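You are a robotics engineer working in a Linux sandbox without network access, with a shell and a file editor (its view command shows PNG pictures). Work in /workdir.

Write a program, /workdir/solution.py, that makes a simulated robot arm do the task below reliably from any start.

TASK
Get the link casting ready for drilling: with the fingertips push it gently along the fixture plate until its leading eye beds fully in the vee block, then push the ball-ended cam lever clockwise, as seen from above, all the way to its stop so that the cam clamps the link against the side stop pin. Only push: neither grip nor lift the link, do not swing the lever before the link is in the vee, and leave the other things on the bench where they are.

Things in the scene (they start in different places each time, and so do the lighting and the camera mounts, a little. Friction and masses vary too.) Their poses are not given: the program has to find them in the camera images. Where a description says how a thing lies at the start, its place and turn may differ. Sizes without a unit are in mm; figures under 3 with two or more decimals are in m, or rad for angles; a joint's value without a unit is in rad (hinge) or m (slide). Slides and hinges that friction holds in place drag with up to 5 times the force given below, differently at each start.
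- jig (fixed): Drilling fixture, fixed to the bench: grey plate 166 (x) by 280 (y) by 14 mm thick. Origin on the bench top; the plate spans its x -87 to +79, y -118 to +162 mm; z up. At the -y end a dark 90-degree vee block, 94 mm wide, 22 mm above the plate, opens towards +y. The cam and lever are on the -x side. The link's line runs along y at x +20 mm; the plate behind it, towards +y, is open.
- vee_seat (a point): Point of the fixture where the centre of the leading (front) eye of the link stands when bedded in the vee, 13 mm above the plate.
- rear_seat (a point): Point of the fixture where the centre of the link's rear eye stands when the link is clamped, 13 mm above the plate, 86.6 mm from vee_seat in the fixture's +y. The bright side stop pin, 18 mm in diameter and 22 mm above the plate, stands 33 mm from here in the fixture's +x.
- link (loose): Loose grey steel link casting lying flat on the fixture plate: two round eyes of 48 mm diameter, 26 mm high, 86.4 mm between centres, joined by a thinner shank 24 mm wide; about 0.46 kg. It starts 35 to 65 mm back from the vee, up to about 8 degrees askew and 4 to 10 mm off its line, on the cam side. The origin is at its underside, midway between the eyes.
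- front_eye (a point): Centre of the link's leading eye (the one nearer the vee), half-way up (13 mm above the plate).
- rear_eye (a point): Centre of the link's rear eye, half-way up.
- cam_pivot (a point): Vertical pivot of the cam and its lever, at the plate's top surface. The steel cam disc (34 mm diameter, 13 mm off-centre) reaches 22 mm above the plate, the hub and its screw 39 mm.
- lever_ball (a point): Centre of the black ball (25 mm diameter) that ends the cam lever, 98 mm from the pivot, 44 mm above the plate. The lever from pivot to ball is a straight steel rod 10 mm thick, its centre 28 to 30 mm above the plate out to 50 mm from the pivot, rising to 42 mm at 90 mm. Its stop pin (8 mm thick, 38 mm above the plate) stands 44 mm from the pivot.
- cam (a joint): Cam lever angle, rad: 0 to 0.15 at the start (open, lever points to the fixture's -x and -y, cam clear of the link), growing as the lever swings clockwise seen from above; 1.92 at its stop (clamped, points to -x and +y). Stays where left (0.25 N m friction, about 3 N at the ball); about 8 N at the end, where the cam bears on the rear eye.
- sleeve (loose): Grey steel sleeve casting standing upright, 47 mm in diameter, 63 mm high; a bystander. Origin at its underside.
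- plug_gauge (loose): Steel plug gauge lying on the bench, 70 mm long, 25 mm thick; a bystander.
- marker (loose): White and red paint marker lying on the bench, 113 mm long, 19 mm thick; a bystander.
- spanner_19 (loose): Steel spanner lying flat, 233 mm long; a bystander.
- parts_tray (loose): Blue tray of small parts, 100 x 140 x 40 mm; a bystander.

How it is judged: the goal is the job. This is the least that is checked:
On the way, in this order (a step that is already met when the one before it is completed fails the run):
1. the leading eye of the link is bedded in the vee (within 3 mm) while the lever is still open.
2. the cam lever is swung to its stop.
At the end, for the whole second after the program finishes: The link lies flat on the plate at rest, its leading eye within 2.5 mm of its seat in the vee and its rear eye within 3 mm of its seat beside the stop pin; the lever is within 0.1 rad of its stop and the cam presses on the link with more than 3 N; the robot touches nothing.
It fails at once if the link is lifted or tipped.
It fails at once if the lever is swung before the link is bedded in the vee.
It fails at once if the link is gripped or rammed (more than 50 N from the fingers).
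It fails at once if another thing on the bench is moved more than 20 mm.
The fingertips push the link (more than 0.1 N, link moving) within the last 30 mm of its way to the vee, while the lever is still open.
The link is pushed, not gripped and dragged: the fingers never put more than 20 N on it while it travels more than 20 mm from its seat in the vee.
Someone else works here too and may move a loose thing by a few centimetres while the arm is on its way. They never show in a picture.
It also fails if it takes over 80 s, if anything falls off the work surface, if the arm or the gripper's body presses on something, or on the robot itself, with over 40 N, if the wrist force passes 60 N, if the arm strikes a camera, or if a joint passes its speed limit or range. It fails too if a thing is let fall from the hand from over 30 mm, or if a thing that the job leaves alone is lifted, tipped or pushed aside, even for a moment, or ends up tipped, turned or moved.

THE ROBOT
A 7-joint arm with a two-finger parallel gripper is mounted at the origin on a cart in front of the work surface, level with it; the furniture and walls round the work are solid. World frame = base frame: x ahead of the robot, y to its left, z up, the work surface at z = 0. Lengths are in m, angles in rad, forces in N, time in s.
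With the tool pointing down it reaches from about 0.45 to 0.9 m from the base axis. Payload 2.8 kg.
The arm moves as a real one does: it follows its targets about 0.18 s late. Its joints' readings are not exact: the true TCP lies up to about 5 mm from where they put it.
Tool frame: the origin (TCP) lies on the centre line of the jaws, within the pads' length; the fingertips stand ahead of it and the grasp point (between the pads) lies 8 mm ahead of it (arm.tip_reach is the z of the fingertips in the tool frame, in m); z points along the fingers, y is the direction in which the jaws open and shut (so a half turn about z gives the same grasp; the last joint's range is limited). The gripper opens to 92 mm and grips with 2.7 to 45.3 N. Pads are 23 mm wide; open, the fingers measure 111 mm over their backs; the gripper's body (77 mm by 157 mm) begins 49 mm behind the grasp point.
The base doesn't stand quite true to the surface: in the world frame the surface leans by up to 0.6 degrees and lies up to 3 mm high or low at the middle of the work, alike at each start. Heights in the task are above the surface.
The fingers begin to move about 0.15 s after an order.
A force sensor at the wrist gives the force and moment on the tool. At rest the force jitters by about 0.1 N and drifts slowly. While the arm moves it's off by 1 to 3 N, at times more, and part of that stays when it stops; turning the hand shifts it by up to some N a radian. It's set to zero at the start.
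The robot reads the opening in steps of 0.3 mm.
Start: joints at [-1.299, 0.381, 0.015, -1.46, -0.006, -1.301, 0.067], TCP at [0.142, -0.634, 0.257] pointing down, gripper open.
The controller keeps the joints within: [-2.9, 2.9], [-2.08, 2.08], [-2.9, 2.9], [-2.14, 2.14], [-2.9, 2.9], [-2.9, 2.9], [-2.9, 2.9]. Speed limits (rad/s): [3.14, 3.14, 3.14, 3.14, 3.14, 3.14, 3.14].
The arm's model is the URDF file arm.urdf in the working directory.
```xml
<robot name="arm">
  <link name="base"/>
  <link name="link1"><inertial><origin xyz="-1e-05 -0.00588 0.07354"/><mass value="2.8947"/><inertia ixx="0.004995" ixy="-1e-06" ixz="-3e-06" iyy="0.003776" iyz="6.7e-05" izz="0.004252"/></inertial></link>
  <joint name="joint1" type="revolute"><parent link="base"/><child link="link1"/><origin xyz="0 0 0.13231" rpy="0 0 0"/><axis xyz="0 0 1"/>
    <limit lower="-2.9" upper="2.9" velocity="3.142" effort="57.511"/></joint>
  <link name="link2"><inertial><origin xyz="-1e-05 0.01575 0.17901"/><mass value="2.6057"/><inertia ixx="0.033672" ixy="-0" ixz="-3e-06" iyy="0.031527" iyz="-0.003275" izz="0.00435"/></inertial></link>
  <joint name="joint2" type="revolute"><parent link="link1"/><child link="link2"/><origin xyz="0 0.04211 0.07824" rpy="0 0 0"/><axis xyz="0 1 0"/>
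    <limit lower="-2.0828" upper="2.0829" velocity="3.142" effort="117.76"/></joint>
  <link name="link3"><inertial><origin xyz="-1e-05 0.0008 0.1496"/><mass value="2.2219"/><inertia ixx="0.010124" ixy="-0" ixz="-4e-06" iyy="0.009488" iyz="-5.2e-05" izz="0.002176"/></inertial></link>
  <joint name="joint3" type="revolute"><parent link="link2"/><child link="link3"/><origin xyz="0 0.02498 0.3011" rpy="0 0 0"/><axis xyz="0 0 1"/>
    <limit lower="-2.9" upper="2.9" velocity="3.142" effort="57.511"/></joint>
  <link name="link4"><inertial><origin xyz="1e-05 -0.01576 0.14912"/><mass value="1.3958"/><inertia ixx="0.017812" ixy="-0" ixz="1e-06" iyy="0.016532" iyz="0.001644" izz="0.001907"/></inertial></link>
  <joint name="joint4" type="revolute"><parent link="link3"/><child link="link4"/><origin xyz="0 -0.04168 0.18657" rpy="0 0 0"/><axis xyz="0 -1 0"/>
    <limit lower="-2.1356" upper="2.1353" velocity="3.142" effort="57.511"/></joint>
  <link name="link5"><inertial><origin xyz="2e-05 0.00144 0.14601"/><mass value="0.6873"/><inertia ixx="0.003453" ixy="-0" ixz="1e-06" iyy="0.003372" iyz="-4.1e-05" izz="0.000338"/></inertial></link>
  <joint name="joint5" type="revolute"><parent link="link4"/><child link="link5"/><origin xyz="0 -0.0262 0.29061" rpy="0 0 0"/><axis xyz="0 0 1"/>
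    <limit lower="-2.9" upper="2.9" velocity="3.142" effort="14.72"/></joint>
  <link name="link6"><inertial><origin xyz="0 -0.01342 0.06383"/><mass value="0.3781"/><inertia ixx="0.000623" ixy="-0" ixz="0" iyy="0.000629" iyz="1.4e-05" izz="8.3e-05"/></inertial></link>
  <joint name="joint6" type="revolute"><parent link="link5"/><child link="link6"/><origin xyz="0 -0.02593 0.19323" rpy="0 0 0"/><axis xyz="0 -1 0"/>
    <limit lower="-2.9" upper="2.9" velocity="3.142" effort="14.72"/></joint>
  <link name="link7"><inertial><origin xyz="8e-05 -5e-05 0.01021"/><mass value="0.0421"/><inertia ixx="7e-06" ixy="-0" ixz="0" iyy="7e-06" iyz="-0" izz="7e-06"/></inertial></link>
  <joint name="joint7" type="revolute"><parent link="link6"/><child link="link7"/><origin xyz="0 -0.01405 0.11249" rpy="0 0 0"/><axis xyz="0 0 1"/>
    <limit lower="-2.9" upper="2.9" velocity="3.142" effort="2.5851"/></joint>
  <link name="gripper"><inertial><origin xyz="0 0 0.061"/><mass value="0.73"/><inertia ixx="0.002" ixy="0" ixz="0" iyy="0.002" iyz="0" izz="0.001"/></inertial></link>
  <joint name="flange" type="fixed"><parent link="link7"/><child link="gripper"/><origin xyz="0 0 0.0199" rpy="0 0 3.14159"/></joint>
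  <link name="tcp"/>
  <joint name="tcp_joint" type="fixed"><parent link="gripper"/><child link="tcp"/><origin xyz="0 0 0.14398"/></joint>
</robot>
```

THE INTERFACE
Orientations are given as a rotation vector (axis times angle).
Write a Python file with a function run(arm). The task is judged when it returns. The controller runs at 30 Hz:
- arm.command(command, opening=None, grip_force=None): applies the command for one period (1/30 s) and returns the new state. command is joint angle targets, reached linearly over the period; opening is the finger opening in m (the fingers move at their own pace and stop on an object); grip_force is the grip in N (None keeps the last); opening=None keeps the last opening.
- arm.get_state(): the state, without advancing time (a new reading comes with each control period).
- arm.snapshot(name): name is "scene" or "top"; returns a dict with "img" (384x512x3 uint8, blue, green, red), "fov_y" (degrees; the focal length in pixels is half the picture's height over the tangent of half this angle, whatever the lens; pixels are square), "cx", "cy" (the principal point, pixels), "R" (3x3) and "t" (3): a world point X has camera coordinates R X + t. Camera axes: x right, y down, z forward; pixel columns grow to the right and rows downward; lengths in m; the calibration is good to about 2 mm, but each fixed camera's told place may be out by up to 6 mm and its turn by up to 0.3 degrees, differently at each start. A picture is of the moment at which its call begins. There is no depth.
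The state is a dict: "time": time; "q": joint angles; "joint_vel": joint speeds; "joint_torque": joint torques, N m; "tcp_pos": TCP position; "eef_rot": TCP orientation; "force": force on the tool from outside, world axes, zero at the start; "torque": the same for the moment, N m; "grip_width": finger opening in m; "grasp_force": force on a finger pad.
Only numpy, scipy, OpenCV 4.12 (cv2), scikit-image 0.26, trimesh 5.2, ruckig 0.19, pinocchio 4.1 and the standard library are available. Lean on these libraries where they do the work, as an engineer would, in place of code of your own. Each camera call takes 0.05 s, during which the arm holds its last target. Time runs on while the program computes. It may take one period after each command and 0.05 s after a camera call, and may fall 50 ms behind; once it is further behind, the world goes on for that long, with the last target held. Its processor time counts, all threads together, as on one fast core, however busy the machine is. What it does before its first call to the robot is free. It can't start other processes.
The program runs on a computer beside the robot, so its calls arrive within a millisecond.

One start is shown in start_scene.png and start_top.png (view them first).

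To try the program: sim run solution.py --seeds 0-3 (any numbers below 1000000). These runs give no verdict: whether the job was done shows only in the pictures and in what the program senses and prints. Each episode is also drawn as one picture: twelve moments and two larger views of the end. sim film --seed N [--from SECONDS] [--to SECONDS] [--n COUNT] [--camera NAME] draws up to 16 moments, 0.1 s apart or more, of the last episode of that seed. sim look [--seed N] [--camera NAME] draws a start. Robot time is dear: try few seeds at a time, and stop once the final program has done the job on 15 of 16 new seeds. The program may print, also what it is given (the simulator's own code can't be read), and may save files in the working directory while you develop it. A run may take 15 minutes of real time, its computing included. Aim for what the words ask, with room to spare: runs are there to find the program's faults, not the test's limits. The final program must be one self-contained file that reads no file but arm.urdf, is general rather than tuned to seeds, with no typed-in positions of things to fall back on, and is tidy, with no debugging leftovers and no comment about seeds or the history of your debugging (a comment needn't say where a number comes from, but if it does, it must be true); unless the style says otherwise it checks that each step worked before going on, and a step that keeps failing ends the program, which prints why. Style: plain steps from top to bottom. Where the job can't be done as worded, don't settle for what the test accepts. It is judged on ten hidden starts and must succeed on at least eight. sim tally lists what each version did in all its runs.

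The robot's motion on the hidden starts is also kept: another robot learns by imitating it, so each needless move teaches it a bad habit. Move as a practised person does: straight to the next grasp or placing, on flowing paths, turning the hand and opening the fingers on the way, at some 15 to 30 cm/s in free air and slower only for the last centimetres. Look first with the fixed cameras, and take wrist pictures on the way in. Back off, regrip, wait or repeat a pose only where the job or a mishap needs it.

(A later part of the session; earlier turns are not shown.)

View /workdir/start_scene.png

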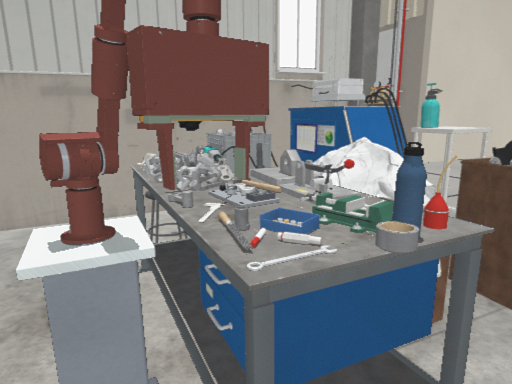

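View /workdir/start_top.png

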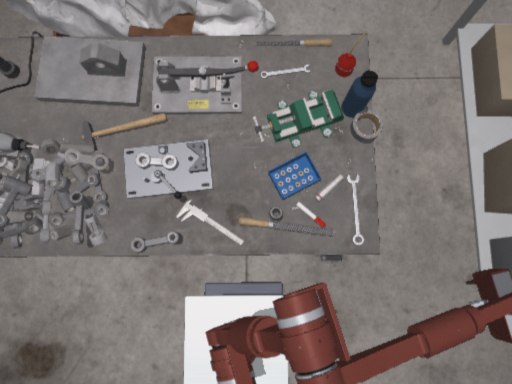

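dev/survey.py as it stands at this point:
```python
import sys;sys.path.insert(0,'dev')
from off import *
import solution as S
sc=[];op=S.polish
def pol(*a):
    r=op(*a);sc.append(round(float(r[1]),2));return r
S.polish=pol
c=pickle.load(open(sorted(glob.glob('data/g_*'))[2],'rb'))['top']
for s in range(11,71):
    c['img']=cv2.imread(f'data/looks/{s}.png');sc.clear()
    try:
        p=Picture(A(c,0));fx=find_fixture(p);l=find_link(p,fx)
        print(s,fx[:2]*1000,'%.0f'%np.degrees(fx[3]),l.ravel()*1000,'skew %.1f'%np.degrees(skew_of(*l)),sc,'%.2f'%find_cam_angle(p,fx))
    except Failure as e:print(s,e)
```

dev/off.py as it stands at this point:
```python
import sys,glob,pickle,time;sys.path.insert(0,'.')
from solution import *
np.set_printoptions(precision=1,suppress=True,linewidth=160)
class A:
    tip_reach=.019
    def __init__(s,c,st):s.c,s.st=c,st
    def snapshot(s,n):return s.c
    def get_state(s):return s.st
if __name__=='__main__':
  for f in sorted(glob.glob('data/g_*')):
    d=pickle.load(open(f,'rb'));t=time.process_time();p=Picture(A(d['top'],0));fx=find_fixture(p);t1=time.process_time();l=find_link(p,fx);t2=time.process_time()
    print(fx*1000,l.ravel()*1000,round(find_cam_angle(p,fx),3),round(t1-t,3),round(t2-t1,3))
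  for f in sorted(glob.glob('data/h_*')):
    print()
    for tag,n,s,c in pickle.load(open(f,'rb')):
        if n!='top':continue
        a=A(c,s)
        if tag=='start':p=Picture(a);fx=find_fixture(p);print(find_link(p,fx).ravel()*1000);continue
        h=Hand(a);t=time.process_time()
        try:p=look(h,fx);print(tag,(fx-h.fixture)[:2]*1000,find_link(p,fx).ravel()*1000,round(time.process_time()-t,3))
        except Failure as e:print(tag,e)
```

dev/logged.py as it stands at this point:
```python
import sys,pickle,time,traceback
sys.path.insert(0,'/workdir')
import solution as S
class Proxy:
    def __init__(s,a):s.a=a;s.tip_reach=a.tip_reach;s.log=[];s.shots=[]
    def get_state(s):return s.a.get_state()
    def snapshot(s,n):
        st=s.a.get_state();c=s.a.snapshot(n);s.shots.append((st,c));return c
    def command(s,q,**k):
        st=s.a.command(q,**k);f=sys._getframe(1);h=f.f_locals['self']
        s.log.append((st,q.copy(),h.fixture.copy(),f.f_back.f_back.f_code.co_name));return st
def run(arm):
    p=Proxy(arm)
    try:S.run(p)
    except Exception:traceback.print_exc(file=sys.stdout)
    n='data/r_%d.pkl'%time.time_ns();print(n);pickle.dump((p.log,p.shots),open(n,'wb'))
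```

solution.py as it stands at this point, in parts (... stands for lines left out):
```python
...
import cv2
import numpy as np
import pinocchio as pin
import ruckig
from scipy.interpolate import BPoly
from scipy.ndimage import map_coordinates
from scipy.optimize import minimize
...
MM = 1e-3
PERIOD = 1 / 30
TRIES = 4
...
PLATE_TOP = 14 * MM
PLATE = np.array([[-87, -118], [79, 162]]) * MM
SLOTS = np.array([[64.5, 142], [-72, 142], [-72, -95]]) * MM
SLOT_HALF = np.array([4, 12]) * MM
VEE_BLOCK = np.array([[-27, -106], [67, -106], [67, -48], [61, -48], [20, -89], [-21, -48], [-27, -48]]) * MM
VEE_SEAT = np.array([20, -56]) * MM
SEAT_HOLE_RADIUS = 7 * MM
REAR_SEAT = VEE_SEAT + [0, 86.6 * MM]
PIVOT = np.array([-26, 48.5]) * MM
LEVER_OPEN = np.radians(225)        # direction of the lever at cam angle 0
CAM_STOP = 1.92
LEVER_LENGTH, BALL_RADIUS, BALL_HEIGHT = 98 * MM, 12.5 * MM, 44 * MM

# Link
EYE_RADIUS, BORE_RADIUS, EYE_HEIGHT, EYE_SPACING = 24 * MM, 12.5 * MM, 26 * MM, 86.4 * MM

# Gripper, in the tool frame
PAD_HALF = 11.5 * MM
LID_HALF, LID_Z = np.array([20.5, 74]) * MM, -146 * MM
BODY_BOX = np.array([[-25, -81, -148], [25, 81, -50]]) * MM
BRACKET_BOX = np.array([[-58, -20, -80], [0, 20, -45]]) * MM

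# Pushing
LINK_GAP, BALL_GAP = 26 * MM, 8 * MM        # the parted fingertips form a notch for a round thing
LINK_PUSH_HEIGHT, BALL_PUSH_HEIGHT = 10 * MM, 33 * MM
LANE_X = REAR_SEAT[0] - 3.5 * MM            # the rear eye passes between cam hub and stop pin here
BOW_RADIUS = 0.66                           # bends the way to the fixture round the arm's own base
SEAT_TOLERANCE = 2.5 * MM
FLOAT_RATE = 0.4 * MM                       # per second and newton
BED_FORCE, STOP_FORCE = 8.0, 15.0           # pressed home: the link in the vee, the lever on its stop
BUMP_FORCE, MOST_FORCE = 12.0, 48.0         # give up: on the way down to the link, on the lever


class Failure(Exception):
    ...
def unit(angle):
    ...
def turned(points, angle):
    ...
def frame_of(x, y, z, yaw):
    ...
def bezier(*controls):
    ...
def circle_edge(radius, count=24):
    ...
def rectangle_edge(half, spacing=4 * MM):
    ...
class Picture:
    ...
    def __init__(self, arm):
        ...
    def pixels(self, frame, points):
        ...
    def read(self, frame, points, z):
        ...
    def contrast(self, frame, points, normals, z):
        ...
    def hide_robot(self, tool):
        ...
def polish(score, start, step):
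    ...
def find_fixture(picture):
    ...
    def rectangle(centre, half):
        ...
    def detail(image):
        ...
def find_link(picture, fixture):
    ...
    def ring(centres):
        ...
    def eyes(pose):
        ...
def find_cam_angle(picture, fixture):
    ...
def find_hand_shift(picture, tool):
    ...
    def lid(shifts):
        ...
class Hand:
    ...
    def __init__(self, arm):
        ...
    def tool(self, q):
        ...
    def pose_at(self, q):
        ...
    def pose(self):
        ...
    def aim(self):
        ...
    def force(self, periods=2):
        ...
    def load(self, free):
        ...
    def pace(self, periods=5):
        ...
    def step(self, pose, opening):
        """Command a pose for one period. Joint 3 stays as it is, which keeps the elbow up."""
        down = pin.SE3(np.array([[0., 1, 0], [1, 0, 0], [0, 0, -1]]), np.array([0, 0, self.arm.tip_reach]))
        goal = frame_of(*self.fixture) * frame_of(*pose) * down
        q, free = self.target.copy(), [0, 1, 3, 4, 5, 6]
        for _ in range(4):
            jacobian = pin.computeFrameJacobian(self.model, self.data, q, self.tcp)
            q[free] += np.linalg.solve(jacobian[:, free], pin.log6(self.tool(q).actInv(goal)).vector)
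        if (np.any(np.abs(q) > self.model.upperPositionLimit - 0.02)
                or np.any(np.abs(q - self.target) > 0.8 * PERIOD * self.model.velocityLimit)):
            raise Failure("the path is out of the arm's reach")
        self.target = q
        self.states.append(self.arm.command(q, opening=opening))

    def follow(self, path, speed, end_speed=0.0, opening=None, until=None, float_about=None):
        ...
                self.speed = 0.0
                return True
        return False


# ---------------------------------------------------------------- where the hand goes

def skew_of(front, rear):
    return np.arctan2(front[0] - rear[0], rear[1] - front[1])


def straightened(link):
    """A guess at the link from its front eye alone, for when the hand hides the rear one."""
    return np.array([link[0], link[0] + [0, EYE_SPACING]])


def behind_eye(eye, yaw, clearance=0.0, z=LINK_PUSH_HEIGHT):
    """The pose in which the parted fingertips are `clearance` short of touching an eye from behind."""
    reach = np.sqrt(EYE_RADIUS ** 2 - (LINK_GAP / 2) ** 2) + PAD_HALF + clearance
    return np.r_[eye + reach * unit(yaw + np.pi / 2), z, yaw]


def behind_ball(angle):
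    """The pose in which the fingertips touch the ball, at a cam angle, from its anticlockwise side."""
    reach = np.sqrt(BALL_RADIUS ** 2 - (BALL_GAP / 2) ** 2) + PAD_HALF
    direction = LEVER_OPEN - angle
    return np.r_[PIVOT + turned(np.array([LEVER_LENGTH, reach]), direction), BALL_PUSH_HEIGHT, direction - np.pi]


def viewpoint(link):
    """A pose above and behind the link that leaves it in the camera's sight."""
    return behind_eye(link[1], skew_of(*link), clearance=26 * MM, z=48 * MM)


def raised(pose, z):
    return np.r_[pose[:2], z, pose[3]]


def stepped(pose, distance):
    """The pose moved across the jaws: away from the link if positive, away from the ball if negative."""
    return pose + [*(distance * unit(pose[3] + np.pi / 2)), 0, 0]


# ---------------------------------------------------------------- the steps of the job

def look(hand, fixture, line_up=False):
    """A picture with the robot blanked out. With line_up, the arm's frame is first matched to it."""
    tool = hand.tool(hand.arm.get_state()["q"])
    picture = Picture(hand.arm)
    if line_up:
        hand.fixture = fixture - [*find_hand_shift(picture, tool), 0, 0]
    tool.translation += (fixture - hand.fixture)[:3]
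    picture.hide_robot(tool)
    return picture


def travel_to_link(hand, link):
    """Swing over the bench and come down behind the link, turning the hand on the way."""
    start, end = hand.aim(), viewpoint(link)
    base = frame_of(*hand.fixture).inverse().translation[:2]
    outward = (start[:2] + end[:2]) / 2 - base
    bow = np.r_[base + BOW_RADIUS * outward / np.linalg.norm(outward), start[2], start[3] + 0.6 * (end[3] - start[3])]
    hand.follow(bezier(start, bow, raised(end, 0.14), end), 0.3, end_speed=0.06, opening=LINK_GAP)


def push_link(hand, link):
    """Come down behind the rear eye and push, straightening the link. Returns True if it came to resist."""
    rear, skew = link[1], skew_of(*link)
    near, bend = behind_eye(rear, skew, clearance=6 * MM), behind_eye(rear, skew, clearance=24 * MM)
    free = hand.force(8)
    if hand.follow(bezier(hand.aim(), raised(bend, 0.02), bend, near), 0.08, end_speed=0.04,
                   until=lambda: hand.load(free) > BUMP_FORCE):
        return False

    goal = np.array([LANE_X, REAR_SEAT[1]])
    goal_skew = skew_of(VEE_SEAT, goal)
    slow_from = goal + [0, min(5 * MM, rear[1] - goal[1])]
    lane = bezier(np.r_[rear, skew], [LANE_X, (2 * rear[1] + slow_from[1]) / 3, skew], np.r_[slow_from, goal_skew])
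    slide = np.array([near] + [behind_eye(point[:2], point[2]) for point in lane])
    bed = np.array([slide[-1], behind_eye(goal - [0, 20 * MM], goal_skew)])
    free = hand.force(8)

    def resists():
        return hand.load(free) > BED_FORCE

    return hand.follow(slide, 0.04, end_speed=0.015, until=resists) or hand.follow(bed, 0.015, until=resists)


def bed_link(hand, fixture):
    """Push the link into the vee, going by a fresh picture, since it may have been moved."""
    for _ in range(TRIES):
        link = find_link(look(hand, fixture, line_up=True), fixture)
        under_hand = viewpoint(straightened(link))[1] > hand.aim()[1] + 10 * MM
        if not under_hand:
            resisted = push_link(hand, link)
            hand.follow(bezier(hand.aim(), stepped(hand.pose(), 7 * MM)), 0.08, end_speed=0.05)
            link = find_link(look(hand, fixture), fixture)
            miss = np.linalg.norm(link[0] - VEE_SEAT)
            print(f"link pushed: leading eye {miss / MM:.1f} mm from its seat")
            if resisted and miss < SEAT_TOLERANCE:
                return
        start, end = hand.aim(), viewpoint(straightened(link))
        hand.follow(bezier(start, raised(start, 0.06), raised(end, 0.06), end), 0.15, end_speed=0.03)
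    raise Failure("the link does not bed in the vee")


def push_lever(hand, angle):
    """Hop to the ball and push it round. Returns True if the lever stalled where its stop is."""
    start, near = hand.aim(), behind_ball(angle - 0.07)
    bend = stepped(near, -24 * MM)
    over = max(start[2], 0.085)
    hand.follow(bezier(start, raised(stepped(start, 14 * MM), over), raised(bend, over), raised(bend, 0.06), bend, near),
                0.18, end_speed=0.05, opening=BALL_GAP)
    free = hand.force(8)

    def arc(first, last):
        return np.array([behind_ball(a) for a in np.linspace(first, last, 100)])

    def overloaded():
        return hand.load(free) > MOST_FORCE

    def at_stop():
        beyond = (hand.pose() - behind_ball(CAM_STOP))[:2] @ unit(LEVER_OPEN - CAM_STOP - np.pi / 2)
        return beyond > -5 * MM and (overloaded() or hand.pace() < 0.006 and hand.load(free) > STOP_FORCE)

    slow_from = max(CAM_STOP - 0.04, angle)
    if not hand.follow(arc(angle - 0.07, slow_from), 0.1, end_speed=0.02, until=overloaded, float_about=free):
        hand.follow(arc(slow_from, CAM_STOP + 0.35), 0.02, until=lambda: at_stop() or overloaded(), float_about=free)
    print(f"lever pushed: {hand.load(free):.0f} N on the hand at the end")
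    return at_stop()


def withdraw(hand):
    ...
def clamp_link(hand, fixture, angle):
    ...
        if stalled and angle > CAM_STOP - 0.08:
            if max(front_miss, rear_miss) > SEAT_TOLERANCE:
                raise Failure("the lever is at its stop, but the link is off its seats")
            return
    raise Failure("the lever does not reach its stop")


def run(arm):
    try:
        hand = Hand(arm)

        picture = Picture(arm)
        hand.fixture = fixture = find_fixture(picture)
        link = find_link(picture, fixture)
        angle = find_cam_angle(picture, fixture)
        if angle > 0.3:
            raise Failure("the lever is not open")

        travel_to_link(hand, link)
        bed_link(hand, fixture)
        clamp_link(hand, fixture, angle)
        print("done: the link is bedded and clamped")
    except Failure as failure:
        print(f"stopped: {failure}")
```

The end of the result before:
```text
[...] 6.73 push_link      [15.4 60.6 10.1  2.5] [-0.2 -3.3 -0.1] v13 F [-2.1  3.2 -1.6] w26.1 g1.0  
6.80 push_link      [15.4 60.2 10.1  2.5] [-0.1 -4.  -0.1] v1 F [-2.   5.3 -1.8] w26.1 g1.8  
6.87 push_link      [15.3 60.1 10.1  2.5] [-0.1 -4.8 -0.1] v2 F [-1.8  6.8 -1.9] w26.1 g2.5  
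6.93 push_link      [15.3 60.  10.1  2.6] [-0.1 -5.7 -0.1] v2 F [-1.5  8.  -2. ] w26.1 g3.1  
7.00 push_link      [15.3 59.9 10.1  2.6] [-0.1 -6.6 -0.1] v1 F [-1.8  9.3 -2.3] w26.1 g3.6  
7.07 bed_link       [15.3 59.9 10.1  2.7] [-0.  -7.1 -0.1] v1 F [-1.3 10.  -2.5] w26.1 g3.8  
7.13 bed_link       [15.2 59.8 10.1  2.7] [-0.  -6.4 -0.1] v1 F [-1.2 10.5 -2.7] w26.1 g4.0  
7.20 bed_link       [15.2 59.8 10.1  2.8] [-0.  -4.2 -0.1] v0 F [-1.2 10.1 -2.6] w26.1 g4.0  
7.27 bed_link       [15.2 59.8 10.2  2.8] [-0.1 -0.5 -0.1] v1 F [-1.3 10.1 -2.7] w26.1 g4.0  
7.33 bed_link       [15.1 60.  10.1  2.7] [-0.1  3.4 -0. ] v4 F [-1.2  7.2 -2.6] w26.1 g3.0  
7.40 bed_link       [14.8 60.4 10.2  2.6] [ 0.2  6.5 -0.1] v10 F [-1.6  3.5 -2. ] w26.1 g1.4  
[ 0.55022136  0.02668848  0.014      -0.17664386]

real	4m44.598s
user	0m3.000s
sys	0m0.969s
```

```bash
cd /workdir; python3 dev/survey.py > data/survey.txt; cat > dev/plane.py <<'E'
import sys,re;sys.path.insert(0,'dev')
from off import *
L=[[float(x) for x in re.findall(r'\[(.*?)\]',l)[1].split()] for l in open('data/survey.txt')]+[[-12.6,-3.6,15.6,78.1],[-.5,-14.3,15.4,70.6]]
ids=np.r_[11:71,8,9];L=np.array(L).reshape(-1,2,2)
def seg(p,a,b):
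    d=b-a;t=np.clip(((p-a)*d).sum(-1)/(d*d).sum(-1),0,1);return a+t[...,None]*d
cr=lambda a,b:a[...,0]*b[...,1]-a[...,1]*b[...,0]
perp=lambda a:np.stack([-a[...,1],a[...,0]],-1)
def sim(links,paths,mup,mus,gap=26,c2=2100):
    n=len(links);c=links.mean(1);d=links[:,1]-links[:,0];th=np.arctan2(d[:,1],d[:,0])
    K=20.;S={};N=paths.shape[1];v=np.zeros((n,2));w=np.zeros(n);alive=np.ones(n,bool);H=paths[:,0].copy();pinf=np.zeros(n)
    for i in range(1,N):
        dH=(paths[:,i]-paths[:,i-1])*alive[:,None];H+=dH
        ax=unit(th);eyes=[c-43.2*ax,c+43.2*ax];F=np.zeros((n,2));M=np.zeros(n);Fh=np.zeros((n,2))
        ux=unit(H[:,2]);uy=perp(ux)
        for e,E in enumerate(eyes):
            C=[]
            for s in(-1,1):
                r=E-H[:,:2];lx=np.clip((r*ux).sum(1)*s,gap/2,gap/2+8)*s;ly=np.clip((r*uy).sum(1),-11,11)
                C.append((H[:,:2]+lx[:,None]*ux+ly[:,None]*uy,0,mup,1))
            C+=[(np.array([53,30.6]),9,mus,0),(np.array([-26,48.5]),12,mus,0),(np.array([-35,58.]),17,mus,0)]
            if e==0:
                for s in(-1,1):
                    a=seg(E,np.array([20,-90.]),np.array([20+s*42,-48.]));b=seg(E,np.array([20+s*42,-48.]),np.array([20+s*47,-48.]))
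                    C.append((np.where((np.linalg.norm(a-E,axis=1)<np.linalg.norm(b-E,axis=1))[:,None],a,b),0,mus,0))
            for k,(p,r,mu,hand) in enumerate(C):
                d=E-p;D=np.linalg.norm(d,axis=1);nr=d/D[:,None];fn=K*np.maximum(24+r-D,0);t=perp(nr);P=E-24*nr
                rel=v+w[:,None]*perp(P-c)-(hand*(dH[:,:2]+dH[:,2:]*perp(P-H[:,:2])))
                ft=np.clip(S.get((e,k),0)-K*.5*(rel*t).sum(1),-mu*fn,mu*fn);S[e,k]=ft
                f=fn[:,None]*nr+ft[:,None]*t;F+=f;M+=cr(P-c,f)
                if hand:Fh+=f
                elif k in(2,3,4):pinf=np.maximum(pinf,fn*alive)
        g=np.sqrt((F*F).sum(1)+M*M/c2);k=np.maximum(g-1,0)/np.maximum(g,1e-9)*.008
        v=F*k[:,None];w=M/c2*k;c=c+v;th=th+w
        alive&=np.linalg.norm(Fh,axis=1)<7
    return np.stack([c-43.2*unit(th),c+43.2*unit(th)],1),pinf
def resample(p,N=7000):
    s=np.r_[0,np.linalg.norm(np.diff(p[:,:2],axis=0),axis=1).cumsum()];u=np.minimum(np.arange(N)*.016,s[-1])
    return np.stack([np.interp(u,s,x) for x in p.T],1)
def plan(link,lead,shape):
    link=link*MM;rear,skew=link[1],skew_of(*link);goal=np.array([LANE_X,REAR_SEAT[1]]);gs=skew_of(VEE_SEAT,goal)
    y0=skew*shape;slow=goal+[0,.005]
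    ld=gs+np.clip(lead*(VEE_SEAT[0]-link[0,0])/.025,-lead,lead)
    mid=lambda k:rear[1]+k*(slow[1]-rear[1])
    lane=bezier(np.r_[rear,y0],[LANE_X,mid(.2),ld],[LANE_X,mid(.6),ld],np.r_[slow,gs])
    p=np.array([behind_eye(rear,y0,.004)]+[behind_eye(q[:2],q[2]) for q in lane]+[behind_eye(goal-[0,.01],gs)])[:,[0,1,3]]
    return resample(p*[1000,1000,1])
if __name__=='__main__':
  for lead,shape in((0,1),(0,0),(.3,0),(.3,.5),(.5,0)):
    P=np.array([plan(l,lead,shape) for l in L]);o=[]
    conds=[(.6,.2,0),(1,.3,0),(1,.5,0),(1.5,.4,0),(1,.3,2),(1,.3,-2)]
    R=lambda j:np.repeat([c[j] for c in conds],len(L))
    PP=np.tile(P,(6,1,1));PP[:,:,0]+=R(2)[:,None]
    e,pf=sim(np.tile(L,(6,1,1)),PP,R(0),R(1));bad=(np.linalg.norm(e[:,0]-[20,-56],axis=1)>1.5).reshape(6,-1)
    print(lead,shape,[ids[b].tolist() for b in bad],'pin',[int(x) for x in (pf.reshape(6,-1)>1).sum(1)],flush=True)
E
time python3 dev/plane.py
```

```text
0 1 [[13, 21, 33, 43, 44, 48, 58, 68, 69, 70, 8], [13, 43, 58, 69, 8], [13, 15, 17, 20, 21, 28, 31, 32, 33, 35, 36, 38, 43, 44, 46, 48, 49, 50, 58, 59, 61, 63, 64, 67, 68, 69, 70, 8, 9], [13, 15, 20, 21, 32, 33, 35, 38, 43, 44, 46, 48, 49, 58, 63, 68, 69, 70, 8], [13, 14, 15, 17, 18, 19, 20, 22, 28, 29, 35, 36, 37, 40, 42, 43, 45, 47, 49, 50, 51, 55, 56, 57, 58, 59, 60, 61, 62, 64, 66, 8], [11, 12, 13, 14, 15, 16, 17, 18, 19, 20, 21, 22, 23, 24, 25, 26, 27, 28, 29, 30, 31, 32, 33, 34, 35, 37, 38, 39, 40, 41, 42, 43, 44, 45, 46, 47, 48, 49, 50, 51, 52, 53, 54, 55, 56, 57, 58, 59, 60, 61, 62, 63, 64, 65, 66, 67, 68, 69, 70, 8, 9]] pin [0, 0, 0, 0, 0, 0]
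0 0 [[11, 12, 13, 14, 15, 17, 20, 21, 22, 23, 24, 26, 27, 28, 29, 30, 31, 32, 33, 34, 35, 36, 38, 39, 42, 43, 44, 46, 47, 48, 49, 50, 51, 52, 54, 55, 56, 57, 58, 59, 60, 61, 62, 63, 64, 65, 67, 68, 69, 70, 8, 9], [11, 12, 13, 14, 15, 16, 17, 20, 21, 22, 23, 24, 25, 26, 27, 28, 29, 30, 31, 32, 33, 34, 35, 36, 37, 38, 39, 40, 42, 43, 44, 45, 46, 47, 48, 49, 50, 51, 52, 54, 55, 56, 57, 58, 59, 60, 61, 62, 63, 64, 65, 67, 68, 69, 70, 8, 9], [11, 12, 13, 14, 15, 16, 17, 18, 19, 20, 21, 22, 23, 24, 25, 26, 27, 28, 29, 30, 31, 32, 33, 34, 35, 36, 37, 38, 39, 40, 42, 43, 44, 45, 46, 47, 48, 49, 50, 51, 52, 54, 55, 56, 57, 58, 59, 60, 61, 62, 63, 64, 65, 67, 68, 69, 70, 8, 9], [11, 12, 13, 14, 15, 16, 17, 18, 20, 21, 22, 23, 24, 25, 26, 27, 28, 29, 30, 31, 32, 33, 34, 35, 36, 37, 38, 39, 40, 42, 43, 44, 45, 46, 47, 48, 49, 50, 51, 52, 54, 55, 56, 57, 58, 59, 60, 61, 62, 63, 64, 65, 67, 68, 69, 70, 8, 9], [13, 14, 15, 17, 18, 19, 20, 21, 22, 27, 28, 29, 32, 36, 37, 38, 40, 42, 43, 44, 45, 46, 47, 48, 49, 50, 51, 56, 58, 59, 60, 61, 62, 63, 64, 66, 68, 69, 70, 8, 9], [11, 12, 13, 14, 15, 16, 17, 18, 19, 20, 21, 23, 24, 25, 26, 27, 29, 30, 31, 32, 33, 34, 36, 37, 38, 39, 40, 41, 42, 43, 44, 45, 46, 48, 49, 50, 51, 52, 53, 54, 55, 56, 57, 58, 59, 61, 63, 64, 65, 66, 67, 68, 69, 70, 8, 9]] pin [0, 0, 0, 0, 0, 0]
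0.3 0 [[11, 12, 13, 14, 15, 17, 20, 21, 22, 23, 24, 25, 26, 27, 28, 30, 31, 32, 33, 34, 35, 36, 38, 42, 43, 44, 46, 47, 48, 49, 50, 51, 52, 54, 55, 56, 57, 58, 59, 60, 61, 62, 63, 64, 65, 67, 68, 69, 70, 8, 9], [11, 12, 13, 14, 15, 16, 17, 20, 21, 22, 23, 24, 25, 26, 27, 28, 29, 30, 31, 32, 33, 34, 35, 36, 37, 38, 39, 40, 42, 43, 44, 45, 46, 47, 48, 49, 50, 51, 52, 54, 55, 56, 57, 58, 59, 60, 61, 62, 63, 64, 65, 67, 68, 69, 70, 8, 9], [11, 12, 13, 14, 15, 16, 17, 18, 19, 20, 21, 22, 23, 24, 25, 26, 27, 28, 29, 30, 31, 32, 33, 34, 35, 36, 37, 38, 39, 40, 42, 43, 44, 45, 46, 47, 48, 49, 50, 51, 52, 54, 55, 56, 57, 58, 59, 60, 61, 62, 63, 64, 65, 67, 68, 69, 70, 8, 9], [11, 12, 13, 14, 15, 16, 17, 18, 20, 21, 22, 23, 24, 25, 26, 27, 28, 29, 30, 31, 32, 33, 34, 35, 36, 37, 38, 39, 40, 42, 43, 44, 45, 46, 47, 48, 49, 50, 51, 52, 54, 55, 56, 57, 58, 59, 60, 61, 62, 63, 64, 65, 67, 68, 69, 70, 8, 9], [13, 14, 15, 17, 18, 19, 20, 21, 22, 23, 27, 28, 29, 32, 35, 36, 37, 38, 39, 40, 42, 43, 44, 45, 46, 47, 48, 49, 50, 51, 56, 58, 59, 60, 61, 62, 63, 64, 66, 68, 69, 70, 8, 9], [11, 12, 13, 14, 15, 16, 17, 18, 19, 20, 21, 23, 24, 25, 26, 27, 29, 30, 31, 32, 33, 34, 36, 37, 38, 39, 40, 41, 42, 43, 44, 45, 46, 48, 50, 51, 52, 53, 54, 55, 56, 57, 58, 59, 61, 63, 64, 65, 66, 67, 68, 69, 70, 8, 9]] pin [0, 0, 0, 0, 0, 0]
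0.3 0.5 [[12, 13, 15, 17, 20, 21, 22, 24, 25, 26, 27, 28, 30, 31, 32, 33, 35, 36, 38, 42, 43, 44, 46, 47, 48, 49, 50, 51, 52, 55, 57, 58, 59, 60, 61, 62, 63, 64, 65, 67, 68, 69, 70, 8, 9], [11, 12, 13, 14, 15, 17, 20, 21, 22, 23, 24, 25, 26, 27, 28, 30, 31, 32, 33, 34, 35, 36, 38, 42, 43, 44, 46, 47, 48, 49, 50, 51, 52, 54, 55, 56, 57, 58, 59, 60, 61, 62, 63, 64, 65, 67, 68, 69, 70, 8, 9], [11, 12, 13, 14, 15, 16, 17, 20, 21, 22, 23, 24, 25, 26, 27, 28, 29, 30, 31, 32, 33, 34, 35, 36, 37, 38, 39, 40, 42, 43, 44, 45, 46, 47, 48, 49, 50, 51, 52, 54, 55, 56, 57, 58, 59, 60, 61, 62, 63, 64, 65, 67, 68, 69, 70, 8, 9], [11, 12, 13, 14, 15, 16, 17, 20, 21, 22, 23, 24, 25, 26, 27, 28, 29, 30, 31, 32, 33, 34, 35, 36, 37, 38, 39, 42, 43, 44, 46, 47, 48, 49, 50, 51, 52, 54, 55, 56, 57, 58, 59, 60, 61, 62, 63, 64, 65, 67, 68, 69, 70, 8, 9], [13, 14, 17, 18, 19, 20, 21, 22, 23, 27, 28, 29, 35, 36, 37, 39, 40, 42, 43, 44, 45, 46, 47, 48, 49, 51, 55, 56, 57, 58, 59, 60, 62, 64, 66, 68, 69, 70, 8], [11, 12, 13, 14, 15, 16, 17, 18, 19, 20, 21, 22, 23, 24, 25, 26, 27, 28, 29, 30, 31, 32, 33, 34, 35, 37, 38, 39, 40, 41, 42, 43, 44, 45, 46, 47, 48, 49, 50, 51, 52, 53, 54, 55, 56, 57, 58, 59, 60, 61, 62, 63, 65, 66, 67, 68, 69, 70, 8, 9]] pin [0, 0, 0, 0, 0, 0]
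0.5 0 [[11, 12, 13, 14, 15, 17, 20, 21, 22, 23, 24, 25, 26, 27, 28, 30, 31, 32, 33, 34, 35, 36, 38, 39, 42, 43, 44, 46, 47, 48, 49, 50, 51, 52, 54, 55, 56, 57, 58, 59, 60, 61, 62, 63, 64, 65, 67, 68, 69, 70, 8, 9], [11, 12, 13, 14, 15, 16, 17, 20, 21, 22, 23, 24, 25, 26, 27, 28, 29, 30, 31, 32, 33, 34, 35, 36, 38, 42, 43, 44, 45, 46, 47, 48, 49, 50, 51, 52, 54, 55, 56, 57, 58, 59, 60, 61, 62, 63, 64, 65, 67, 68, 69, 70, 8, 9], [11, 12, 13, 14, 15, 16, 17, 18, 19, 20, 21, 22, 23, 24, 25, 26, 27, 28, 29, 30, 31, 32, 33, 34, 35, 36, 38, 39, 42, 43, 44, 45, 46, 47, 48, 49, 50, 51, 52, 54, 55, 56, 57, 58, 59, 60, 61, 62, 63, 64, 65, 67, 68, 69, 70, 8, 9], [11, 12, 13, 14, 15, 16, 17, 18, 19, 20, 21, 22, 23, 24, 25, 26, 27, 28, 29, 30, 31, 32, 33, 34, 35, 36, 38, 39, 42, 43, 44, 45, 46, 47, 48, 49, 50, 51, 52, 54, 55, 56, 57, 58, 59, 60, 61, 62, 63, 64, 65, 67, 68, 69, 70, 8, 9], [13, 14, 15, 17, 18, 19, 20, 21, 22, 23, 27, 28, 29, 32, 35, 36, 37, 38, 39, 40, 42, 43, 44, 45, 46, 47, 48, 49, 50, 51, 56, 58, 59, 60, 61, 62, 63, 64, 66, 68, 69, 70, 8, 9], [11, 12, 13, 14, 15, 16, 17, 18, 19, 20, 21, 23, 24, 26, 27, 30, 31, 32, 33, 34, 36, 37, 38, 39, 40, 41, 43, 44, 45, 46, 48, 50, 51, 52, 53, 54, 55, 57, 58, 61, 63, 64, 65, 66, 67, 68, 69, 70, 8, 9]] pin [0, 0, 0, 0, 0, 0]

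real	1m29.322s
user	1m26.890s
sys	0m2.971s
```

```bash
cd /workdir; python3 - <<'E'
s=open('dev/plane.py').read()
s=s.replace("d=E-p;D=","K=1.5 if hand else 6.;d=E-p;D=").replace("*.008\n","*.06\n").replace("N=7000","N=5000").replace("*.016","*.02").replace("[20,-56],axis=1)>1.5","[20,-56.7],axis=1)>1.5").replace("axis=1)<7","axis=1)<6")
open('dev/plane.py','w').write(s)
E
time python3 dev/plane.py | cut -c1-900
```

```text
0 1 [[13, 43, 58, 8], [13, 58, 8], [13, 43, 58, 8], [13, 43, 58, 8], [13, 43, 58, 8], [13, 43, 58, 8]] pin [0, 0, 0, 0, 0, 0]
0 0 [[13, 43, 58, 68, 69, 8], [13, 15, 43, 48, 58, 68, 69, 8], [13, 14, 15, 17, 20, 21, 22, 28, 32, 33, 35, 36, 38, 42, 43, 44, 46, 47, 48, 49, 50, 51, 56, 58, 59, 60, 61, 62, 63, 64, 68, 69, 70, 8, 9], [13, 15, 21, 36, 43, 44, 46, 48, 50, 58, 64, 68, 69, 70, 8], [13, 43, 44, 58, 68, 69, 70, 8], [13, 15, 32, 43, 44, 48, 58, 63, 68, 69, 70, 8]] pin [6, 5, 0, 0, 10, 3]
0.3 0 [[13, 43, 58, 8], [13, 43, 58, 69, 8], [13, 14, 15, 17, 20, 21, 22, 28, 32, 33, 35, 36, 38, 42, 43, 44, 46, 47, 48, 49, 50, 51, 52, 56, 58, 59, 60, 61, 62, 63, 64, 68, 69, 70, 8, 9], [13, 15, 21, 36, 43, 44, 46, 48, 50, 58, 63, 64, 68, 69, 70, 8], [13, 21, 43, 44, 58, 68, 69, 70, 8], [13, 43, 58, 69, 8]] pin [14, 10, 0, 0, 10, 10]
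0.3 0.5 [[13, 43, 58, 8], [13, 43, 58, 8], [13, 15, 20, 21, 22, 28, 36, 43, 44, 46, 47, 48, 49, 58, 59, 60, 62, 63, 64, 68, 69, 70, 8], [13, 43, 58, 69, 8], [13, 58, 69, 8], [13, 43, 58, 8]] pin [8, 3, 0, 0, 4, 3]
0.5 0 [[13, 15, 43, 58, 8], [13, 15, 43, 48, 58, 68, 69, 8], [13, 14, 15, 17, 20, 21, 22, 28, 32, 33, 35, 36, 38, 42, 43, 44, 46, 47, 48, 49, 50, 51, 52, 56, 58, 59, 60, 61, 62, 63, 64, 67, 68, 69, 70, 8, 9], [13, 15, 21, 36, 43, 44, 46, 48, 58, 63, 64, 68, 69, 70, 8], [13, 21, 43, 44, 48, 58, 68, 69, 70, 8], [13, 15, 43, 58, 63, 68, 69, 8]] pin [16, 10, 0, 1, 10, 12]

real	1m0.176s
user	0m58.992s
sys	0m1.392s
```

```bash
cd /workdir; python3 - <<'E'
s=open('solution.py').read()
def rep(a,b):
    global s
    assert s.count(a)==1,a
    s=s.replace(a,b)
rep('''        """Command a pose for one period. Joint 3 stays as it is, which keeps the elbow up."""
        down = pin.SE3(np.array([[0., 1, 0], [1, 0, 0], [0, 0, -1]]), np.array([0, 0, self.arm.tip_reach]))
        goal = frame_of(*self.fixture) * frame_of(*pose) * down
''','''        """Command a pose for one period. Joint 3 stays as it is, which keeps the elbow up.

        Close to the base the hand leans outward, since the elbow cannot fold any further.
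        """
        tips = frame_of(*self.fixture) * frame_of(*pose)
        radius = np.linalg.norm(tips.translation[:2])
        lean = max(0.0, LEAST_WRIST_RADIUS - radius) / WRIST_TO_TIPS
        tips.rotation = pin.exp3(lean * np.cross([0, 0, 1], tips.translation) / radius) @ tips.rotation
        goal = tips * pin.SE3(np.array([[0., 1, 0], [1, 0, 0], [0, 0, -1]]), np.array([0, 0, self.arm.tip_reach]))
''')
rep('''# Gripper, in the tool frame
PAD_HALF = 11.5 * MM
''','''# Arm
WRIST_TO_TIPS, LEAST_WRIST_RADIUS = 0.295, 0.465
BOW_RADIUS = 0.66                           # bends the way to the fixture round the arm's own base

# Gripper, in the tool frame
PAD_HALF, FINGER_THICKNESS = 11.5 * MM, 8 * MM
''')
rep('''BOW_RADIUS = 0.66                           # bends the way to the fixture round the arm's own base
SEAT''','''VEE_CATCH = 27 * MM                         # the vee guides in an eye that arrives this far off its line
SIDE_GATE = np.array([95, -27]) * MM        # free way to the front eye: x from the link's line, and y
SEAT''')
a=s.index("def skew_of");b=s.index("def push_link")
s=s[:a]+'''def skew_of(front, rear):
    return np.arctan2(front[0] - rear[0], rear[1] - front[1])


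def misses_vee(link):
    """Whether a push from behind, which takes out about half of the skew, would miss the vee's mouth."""
    to_mouth = max(0.0, link[0, 1] - (VEE_SEAT[1] + EYE_RADIUS))
    return abs(link[0, 0] + to_mouth * np.tan(skew_of(*link) / 2) - VEE_SEAT[0]) > VEE_CATCH


def behind_eye(eye, yaw, clearance=0.0):
    """The pose in which the parted fingertips are `clearance` short of touching an eye from behind."""
    reach = np.sqrt(EYE_RADIUS ** 2 - (LINK_GAP / 2) ** 2) + PAD_HALF + clearance
    return np.r_[eye + reach * unit(yaw + np.pi / 2), LINK_PUSH_HEIGHT, yaw]


def beside_eye(eye, clearance=0.0):
    """The pose in which the back of the shut fingers is `clearance` short of an eye that is off the line."""
    side = np.sign(eye[0] - VEE_SEAT[0])
    to_gate = [VEE_SEAT[0] + side * SIDE_GATE[0], SIDE_GATE[1]] - eye
    yaw = np.arctan(to_gate[1] / to_gate[0])
    return np.r_[eye + side * (EYE_RADIUS + FINGER_THICKNESS + clearance) * unit(yaw), LINK_PUSH_HEIGHT, yaw]


def behind_ball(angle):
    """The pose in which the fingertips touch the ball, at a cam angle, from its anticlockwise side."""
    reach = np.sqrt(BALL_RADIUS ** 2 - (BALL_GAP / 2) ** 2) + PAD_HALF
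    direction = LEVER_OPEN - angle
    return np.r_[PIVOT + turned(np.array([LEVER_LENGTH, reach]), direction), BALL_PUSH_HEIGHT, direction - np.pi]


def above_rear(link):
    """A pose above and behind the link that leaves it in the camera's sight."""
    return raised(behind_eye(link[1], skew_of(*link), clearance=26 * MM), HOVER_HEIGHT)


def above_side(link):
    return raised(beside_eye(link[0], clearance=7 * MM), HOVER_HEIGHT)


def raised(pose, z):
    return np.r_[pose[:2], z, pose[3]]


def stepped(pose, distance):
    """The pose moved across the jaws: away from the link if positive, away from the ball if negative."""
    return pose + [*(distance * unit(pose[3] + np.pi / 2)), 0, 0]


# ---------------------------------------------------------------- the steps of the job

def look(hand, fixture, line_up=False):
    """A picture with the robot blanked out. With line_up, the arm's frame is first matched to it."""
    tool = hand.tool(hand.arm.get_state()["q"])
    picture = Picture(hand.arm)
    if line_up:
        hand.fixture = fixture - [*find_hand_shift(picture, tool), 0, 0]
    tool.translation += (fixture - hand.fixture)[:3]
    picture.hide_robot(tool)
    return picture


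def travel(hand, end, opening):
    """Swing over the bench and come down to a pose over the fixture, turning the hand on the way."""
    start = hand.aim()
    base = frame_of(*hand.fixture).inverse().translation[:2]
    outward = (start[:2] + end[:2]) / 2 - base
    bow = np.r_[base + BOW_RADIUS * outward / np.linalg.norm(outward), start[2], start[3] + 0.6 * (end[3] - start[3])]
    hand.follow(bezier(start, bow, raised(end, 0.14), end), 0.3, end_speed=0.05, opening=opening)


def hop(hand, end, opening):
    """Go up and over the things on the fixture to another pose above it."""
    start = hand.aim()
    up = raised(start, 0.075)
    hand.follow(bezier(start, up, up, raised(end, 0.075), end), 0.18, end_speed=0.04, opening=opening)


def nudge_link(hand, link):
    """Come down beside the front eye and push it onto the line. Returns where the link should now lie."""
    front = link[0]
    clear, touch = beside_eye(front, clearance=7 * MM), beside_eye(front)
    sideways = LANE_X - front[0]
    shift = sideways * np.array([1, np.tan(touch[3])])
    free = hand.force(8)

    def blocked():
        return hand.load(free) > BUMP_FORCE

    if not hand.follow(bezier(hand.aim(), clear, clear, clear, touch), 0.05, end_speed=0.04, until=blocked):
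        hand.follow(bezier(touch, touch + [*shift, 0, 0]), 0.05, until=blocked)
    start = hand.aim()
    hand.follow(bezier(start, start + [*(-6 * MM * shift / np.linalg.norm(shift)), 0, 0]), 0.08, end_speed=0.05)
    print("link's leading eye nudged onto the line")
    return lying_from(front + shift)


'''+s[b:]
rep('''def behind_eye(''','''def lying_from(front):
    """A guess at the link from its front eye alone, for when the hand hides the rear one."""
    return np.array([front, [LANE_X, front[1] + EYE_SPACING]])


def behind_eye(''')
a=s.index("def bed_link");b=s.index("def push_lever")
s=s[:a]+'''def bed_link(hand, fixture, link):
    """Push the link into the vee. The hand hovers behind it; someone may have moved it meanwhile."""
    for _ in range(TRIES):
        expected, link = link, find_link(look(hand, fixture, line_up=True), fixture)
        if link[0, 1] > expected[0, 1] + 12 * MM:       # it lies further back, under the hand
            link = lying_from(link[0])
        elif misses_vee(link):
            hop(hand, above_side(link), opening=0.0)
            link = nudge_link(hand, link)
        else:
            resisted = push_link(hand, link)
            hand.follow(bezier(hand.aim(), stepped(hand.pose(), 7 * MM)), 0.08, end_speed=0.05)
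            link = lying_from(find_link(look(hand, fixture), fixture)[0])
            miss = np.linalg.norm(link[0] - VEE_SEAT)
            print(f"link pushed: leading eye {miss / MM:.1f} mm from its seat")
            if resisted and miss < SEAT_TOLERANCE:
                return
        hop(hand, above_rear(link), opening=LINK_GAP)
    raise Failure("the link does not bed in the vee")


'''+s[b:]
rep("LINK_PUSH_HEIGHT, BALL_PUSH_HEIGHT = 10 * MM, 33 * MM","LINK_PUSH_HEIGHT, BALL_PUSH_HEIGHT, HOVER_HEIGHT = 10 * MM, 33 * MM, 48 * MM")
rep("TRIES = 4","TRIES = 5")
a=s.index("def run(arm)")
s=s[:a]+'''def run(arm):
    try:
        hand = Hand(arm)

        # Find the fixture, the link and the lever.
        picture = Picture(arm)
        hand.fixture = fixture = find_fixture(picture)
        link = find_link(picture, fixture)
        angle = find_cam_angle(picture, fixture)
        if angle > 0.3:
            raise Failure("the lever is not open")

        # Get behind the link, straightening it on the way if it points past the vee.
        if misses_vee(link):
            travel(hand, above_side(link), opening=0.0)
            look(hand, fixture, line_up=True)
            link = nudge_link(hand, link)
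            hop(hand, above_rear(link), opening=LINK_GAP)
        else:
            travel(hand, above_rear(link), opening=LINK_GAP)

        # Bed it and clamp it.
        bed_link(hand, fixture, link)
        clamp_link(hand, fixture, angle)
        print("done: the link is bedded and clamped")
    except Failure as failure:
        print(f"stopped: {failure}")
'''
open('solution.py','w').write(s)
E
cat > dev/reach.py <<'E'
import sys;sys.path.insert(0,'dev')
from off import *
np.set_printoptions(precision=2)
import io,contextlib
class F:
    tip_reach=.019
    def __init__(s):s.q=np.array([-1.3,.381,.0177,-1.4626,-.006,-1.299,.068]);s.t=0;s.Q=[s.q]
    def get_state(s):return dict(q=s.q,force=np.zeros(3),time=s.t,tcp_pos=np.zeros(3))
    def command(s,q,opening=None):s.q=q;s.t+=PERIOD;s.Q.append(q);return s.get_state()
link=np.array([[-12.6,-3.6],[15.6,78]])*MM
for x,y,a in[(x,y,a) for x in(.49,.53,.66) for y in(-.03,.25) for a in(-.4,.35)]:
    f=F();h=Hand(f);h.fixture=np.array([x,y,.014,a])
    try:
      with contextlib.redirect_stdout(io.StringIO()):
        travel(h,above_side(link),0);l=nudge_link(h,link);hop(h,above_rear(l),0);push_link(h,l);push_lever(h,0);withdraw(h)
      Q=np.array(f.Q);print(x,y,a,abs(Q).max(0),(abs(np.diff(Q,axis=0)).max(0)*30),round(f.t,1))
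    except Failure as e:print(x,y,a,e,f.q)
E
python3 dev/reach.py
```

```text
0.49 -0.03 -0.4 the path is out of the arm's reach [ 0.01  0.27  0.02 -2.11  0.   -0.85 -1.5 ]
0.49 -0.03 0.35 the path is out of the arm's reach [-0.07  0.27  0.02 -2.11 -0.   -0.8  -2.33]
0.49 0.25 -0.4 [1.3  0.62 0.02 2.09 0.01 1.3  1.43] [0.65 0.38 0.   0.61 0.02 0.51 1.2 ] 18.2
0.49 0.25 0.35 [1.3  0.5  0.02 2.11 0.01 1.3  2.3 ] [0.64 0.33 0.   0.41 0.03 0.52 1.4 ] 18.1
0.53 -0.03 -0.4 [1.3  0.51 0.02 2.11 0.01 1.3  2.05] [0.59 0.36 0.   0.47 0.04 0.52 1.34] 17.3
0.53 -0.03 0.35 the path is out of the arm's reach [-0.13  0.29  0.02 -2.02 -0.01 -0.83 -2.88]
0.53 0.25 -0.4 [1.3  0.67 0.02 2.01 0.01 1.3  1.47] [0.62 0.37 0.   0.63 0.02 0.51 1.19] 18.2
0.53 0.25 0.35 [1.3  0.55 0.02 2.1  0.01 1.3  2.33] [0.61 0.31 0.   0.4  0.02 0.5  1.39] 18.1
0.66 -0.03 -0.4 [1.3  0.72 0.02 1.89 0.01 1.3  2.03] [0.52 0.33 0.   0.52 0.02 0.48 1.3 ] 17.5
0.66 -0.03 0.35 [1.3  0.6  0.02 1.98 0.01 1.3  2.86] [0.51 0.3  0.   0.28 0.02 0.48 1.42] 17.5
0.66 0.25 -0.4 [1.3  0.89 0.02 1.81 0.01 1.43 1.58] [0.56 0.37 0.   0.77 0.02 0.54 1.19] 18.4
0.66 0.25 0.35 [1.3  0.72 0.02 1.83 0.01 1.3  2.42] [0.56 0.32 0.   0.38 0.02 0.46 1.36] 18.3
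```

```bash
cd /workdir; python3 - <<'E'
s=open('solution.py').read()
def rep(a,b):
    global s
    assert s.count(a)==1,a
    s=s.replace(a,b)
rep("0.295, 0.465","0.295, 0.485")
rep('''    """The pose in which the fingertips touch the ball, at a cam angle, from its anticlockwise side."""
    reach = np.sqrt(BALL_RADIUS ** 2 - (BALL_GAP / 2) ** 2) + PAD_HALF
    direction = LEVER_OPEN - angle
    return np.r_[PIVOT + turned(np.array([LEVER_LENGTH, reach]), direction), BALL_PUSH_HEIGHT, direction - np.pi]
''','''    """The pose in which the fingertips touch the ball, at a cam angle, from its anticlockwise side.

    The hand turns a little less than the lever, to spare the last joint, and ends square to it.
    """
    reach = np.sqrt(BALL_RADIUS ** 2 - (BALL_GAP / 2) ** 2) + PAD_HALF
    ball = PIVOT + LEVER_LENGTH * unit(LEVER_OPEN - angle)
    yaw = LEVER_OPEN - np.pi - angle - 0.1 * (CAM_STOP - angle)
    return stepped(np.r_[ball, BALL_PUSH_HEIGHT, yaw], -reach)
''')
open('solution.py','w').write(s)
E
python3 dev/reach.py; sim run dev/logged.py --seeds 8,10,11,13,46,58
```

```text
0.49 -0.03 -0.4 [1.3  0.45 0.02 2.08 0.03 1.3  1.88] [0.62 0.38 0.   0.47 0.06 0.6  1.13] 17.4
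0.49 -0.03 0.35 [1.3  0.38 0.02 2.09 0.04 1.37 2.72] [0.59 0.34 0.   0.33 0.03 0.53 1.56] 17.3
0.49 0.25 -0.4 [1.3  0.62 0.02 2.06 0.01 1.3  1.24] [0.65 0.38 0.   0.61 0.06 0.52 1.08] 18.3
0.49 0.25 0.35 [1.3  0.5  0.02 2.06 0.01 1.3  2.11] [0.64 0.33 0.   0.41 0.04 0.52 1.11] 18.2
0.53 -0.03 -0.4 [1.3  0.51 0.02 2.07 0.02 1.3  1.87] [0.59 0.36 0.   0.48 0.05 0.52 1.11] 17.4
0.53 -0.03 0.35 [1.3  0.39 0.02 2.07 0.03 1.3  2.7 ] [0.57 0.33 0.   0.28 0.04 0.53 1.43] 17.3
0.53 0.25 -0.4 [1.3  0.67 0.02 2.02 0.01 1.3  1.27] [0.62 0.37 0.   0.63 0.02 0.51 1.06] 18.3
0.53 0.25 0.35 [1.3  0.55 0.02 2.06 0.01 1.3  2.14] [0.61 0.32 0.   0.4  0.03 0.5  1.1 ] 18.2
0.66 -0.03 -0.4 [1.3  0.72 0.02 1.9  0.01 1.3  1.84] [0.52 0.33 0.   0.52 0.02 0.48 1.05] 17.6
0.66 -0.03 0.35 [1.3  0.6  0.02 1.99 0.01 1.3  2.67] [0.51 0.3  0.   0.27 0.02 0.48 1.15] 17.5
0.66 0.25 -0.4 [1.3  0.89 0.02 1.81 0.01 1.43 1.38] [0.56 0.37 0.   0.78 0.02 0.54 1.03] 18.4
0.66 0.25 0.35 [1.3  0.72 0.02 1.83 0.01 1.3  2.23] [0.56 0.32 0.   0.38 0.02 0.46 1.05] 18.3
seed 8: ran (18.8 s, 0.35 s of it while the program computed)
  peaks (forces smoothed over 0.04 s; joint_speed as a share of its limit): {'wrist_N': 29.55, 'joint_speed': 0.4}
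  printed:
    link's leading eye nudged onto the line
    link pushed: leading eye 0.2 mm from its seat
    lever pushed: 23 N on the hand at the end
    cam at 1.89 rad; eyes 0.1 and 0.2 mm from their seats
    done: the link is bedded and clamped
    data/r_1799216850452229940.pkl
seed 10: ran (14.9 s, 0.37 s of it while the program computed)
  peaks (forces smoothed over 0.04 s; joint_speed as a share of its limit): {'wrist_N': 36.7, 'joint_speed': 0.38}
  printed:
    link pushed: leading eye 0.4 mm from its seat
    lever pushed: 29 N on the hand at the end
    cam at 1.91 rad; eyes 0.6 and 0.7 mm from their seats
    done: the link is bedded and clamped
    data/r_1799216831754189415.pkl
seed 11: ran (15.02 s, 0.36 s of it while the program computed)
  peaks (forces smoothed over 0.04 s; joint_speed as a share of its limit): {'wrist_N': 26.25, 'joint_speed': 0.35}
  printed:
    link pushed: leading eye 0.7 mm from its seat
    lever pushed: 19 N on the hand at the end
    cam at 1.90 rad; eyes 1.2 and 1.2 mm from their seats
    done: the link is bedded and clamped
    data/r_1799216838349489796.pkl
seed 13: ran (18.56 s, 0.34 s of it while the program computed)
  peaks (forces smoothed over 0.04 s; joint_speed as a share of its limit): {'wrist_N': 33.62, 'joint_speed': 0.35}
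  printed:
    link's leading eye nudged onto the line
    link pushed: leading eye 0.4 mm from its seat
    lever pushed: 28 N on the hand at the end
    cam at 1.90 rad; eyes 0.5 and 0.6 mm from their seats
    done: the link is bedded and clamped
    data/r_1799216839643000062.pkl
seed 46: ran (15.64 s, 0.14 s of it while the program computed)
  peaks (forces smoothed over 0.04 s; joint_speed as a share of its limit): {'wrist_N': 30.27, 'joint_speed': 0.39}
  printed:
    link pushed: leading eye 0.9 mm from its seat
    lever pushed: 25 N on the hand at the end
    cam at 1.90 rad; eyes 0.8 and 1.0 mm from their seats
    done: the link is bedded and clamped
    data/r_1799216858995263864.pkl
seed 58: ran (17.98 s)
  peaks (forces smoothed over 0.04 s; joint_speed as a share of its limit): {'wrist_N': 27.03, 'joint_speed': 0.37}
  printed:
    link's leading eye nudged onto the line
    link pushed: leading eye 0.3 mm from its seat
    lever pushed: 19 N on the hand at the end
    cam at 1.90 rad; eyes 0.2 and 0.5 mm from their seats
    done: the link is bedded and clamped
    data/r_1799216868351550710.pkl
seed 8 drawn, picture: /workdir/pics/film_30_8.png
seed 10 drawn, picture: /workdir/pics/film_30_10.png
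seed 11 drawn, picture: /workdir/pics/film_30_11.png
seed 13 drawn, picture: /workdir/pics/film_30_13.png
seed 46 drawn, picture: /workdir/pics/film_30_46.png
seed 58 drawn, picture: /workdir/pics/film_30_58.png
6 run
```

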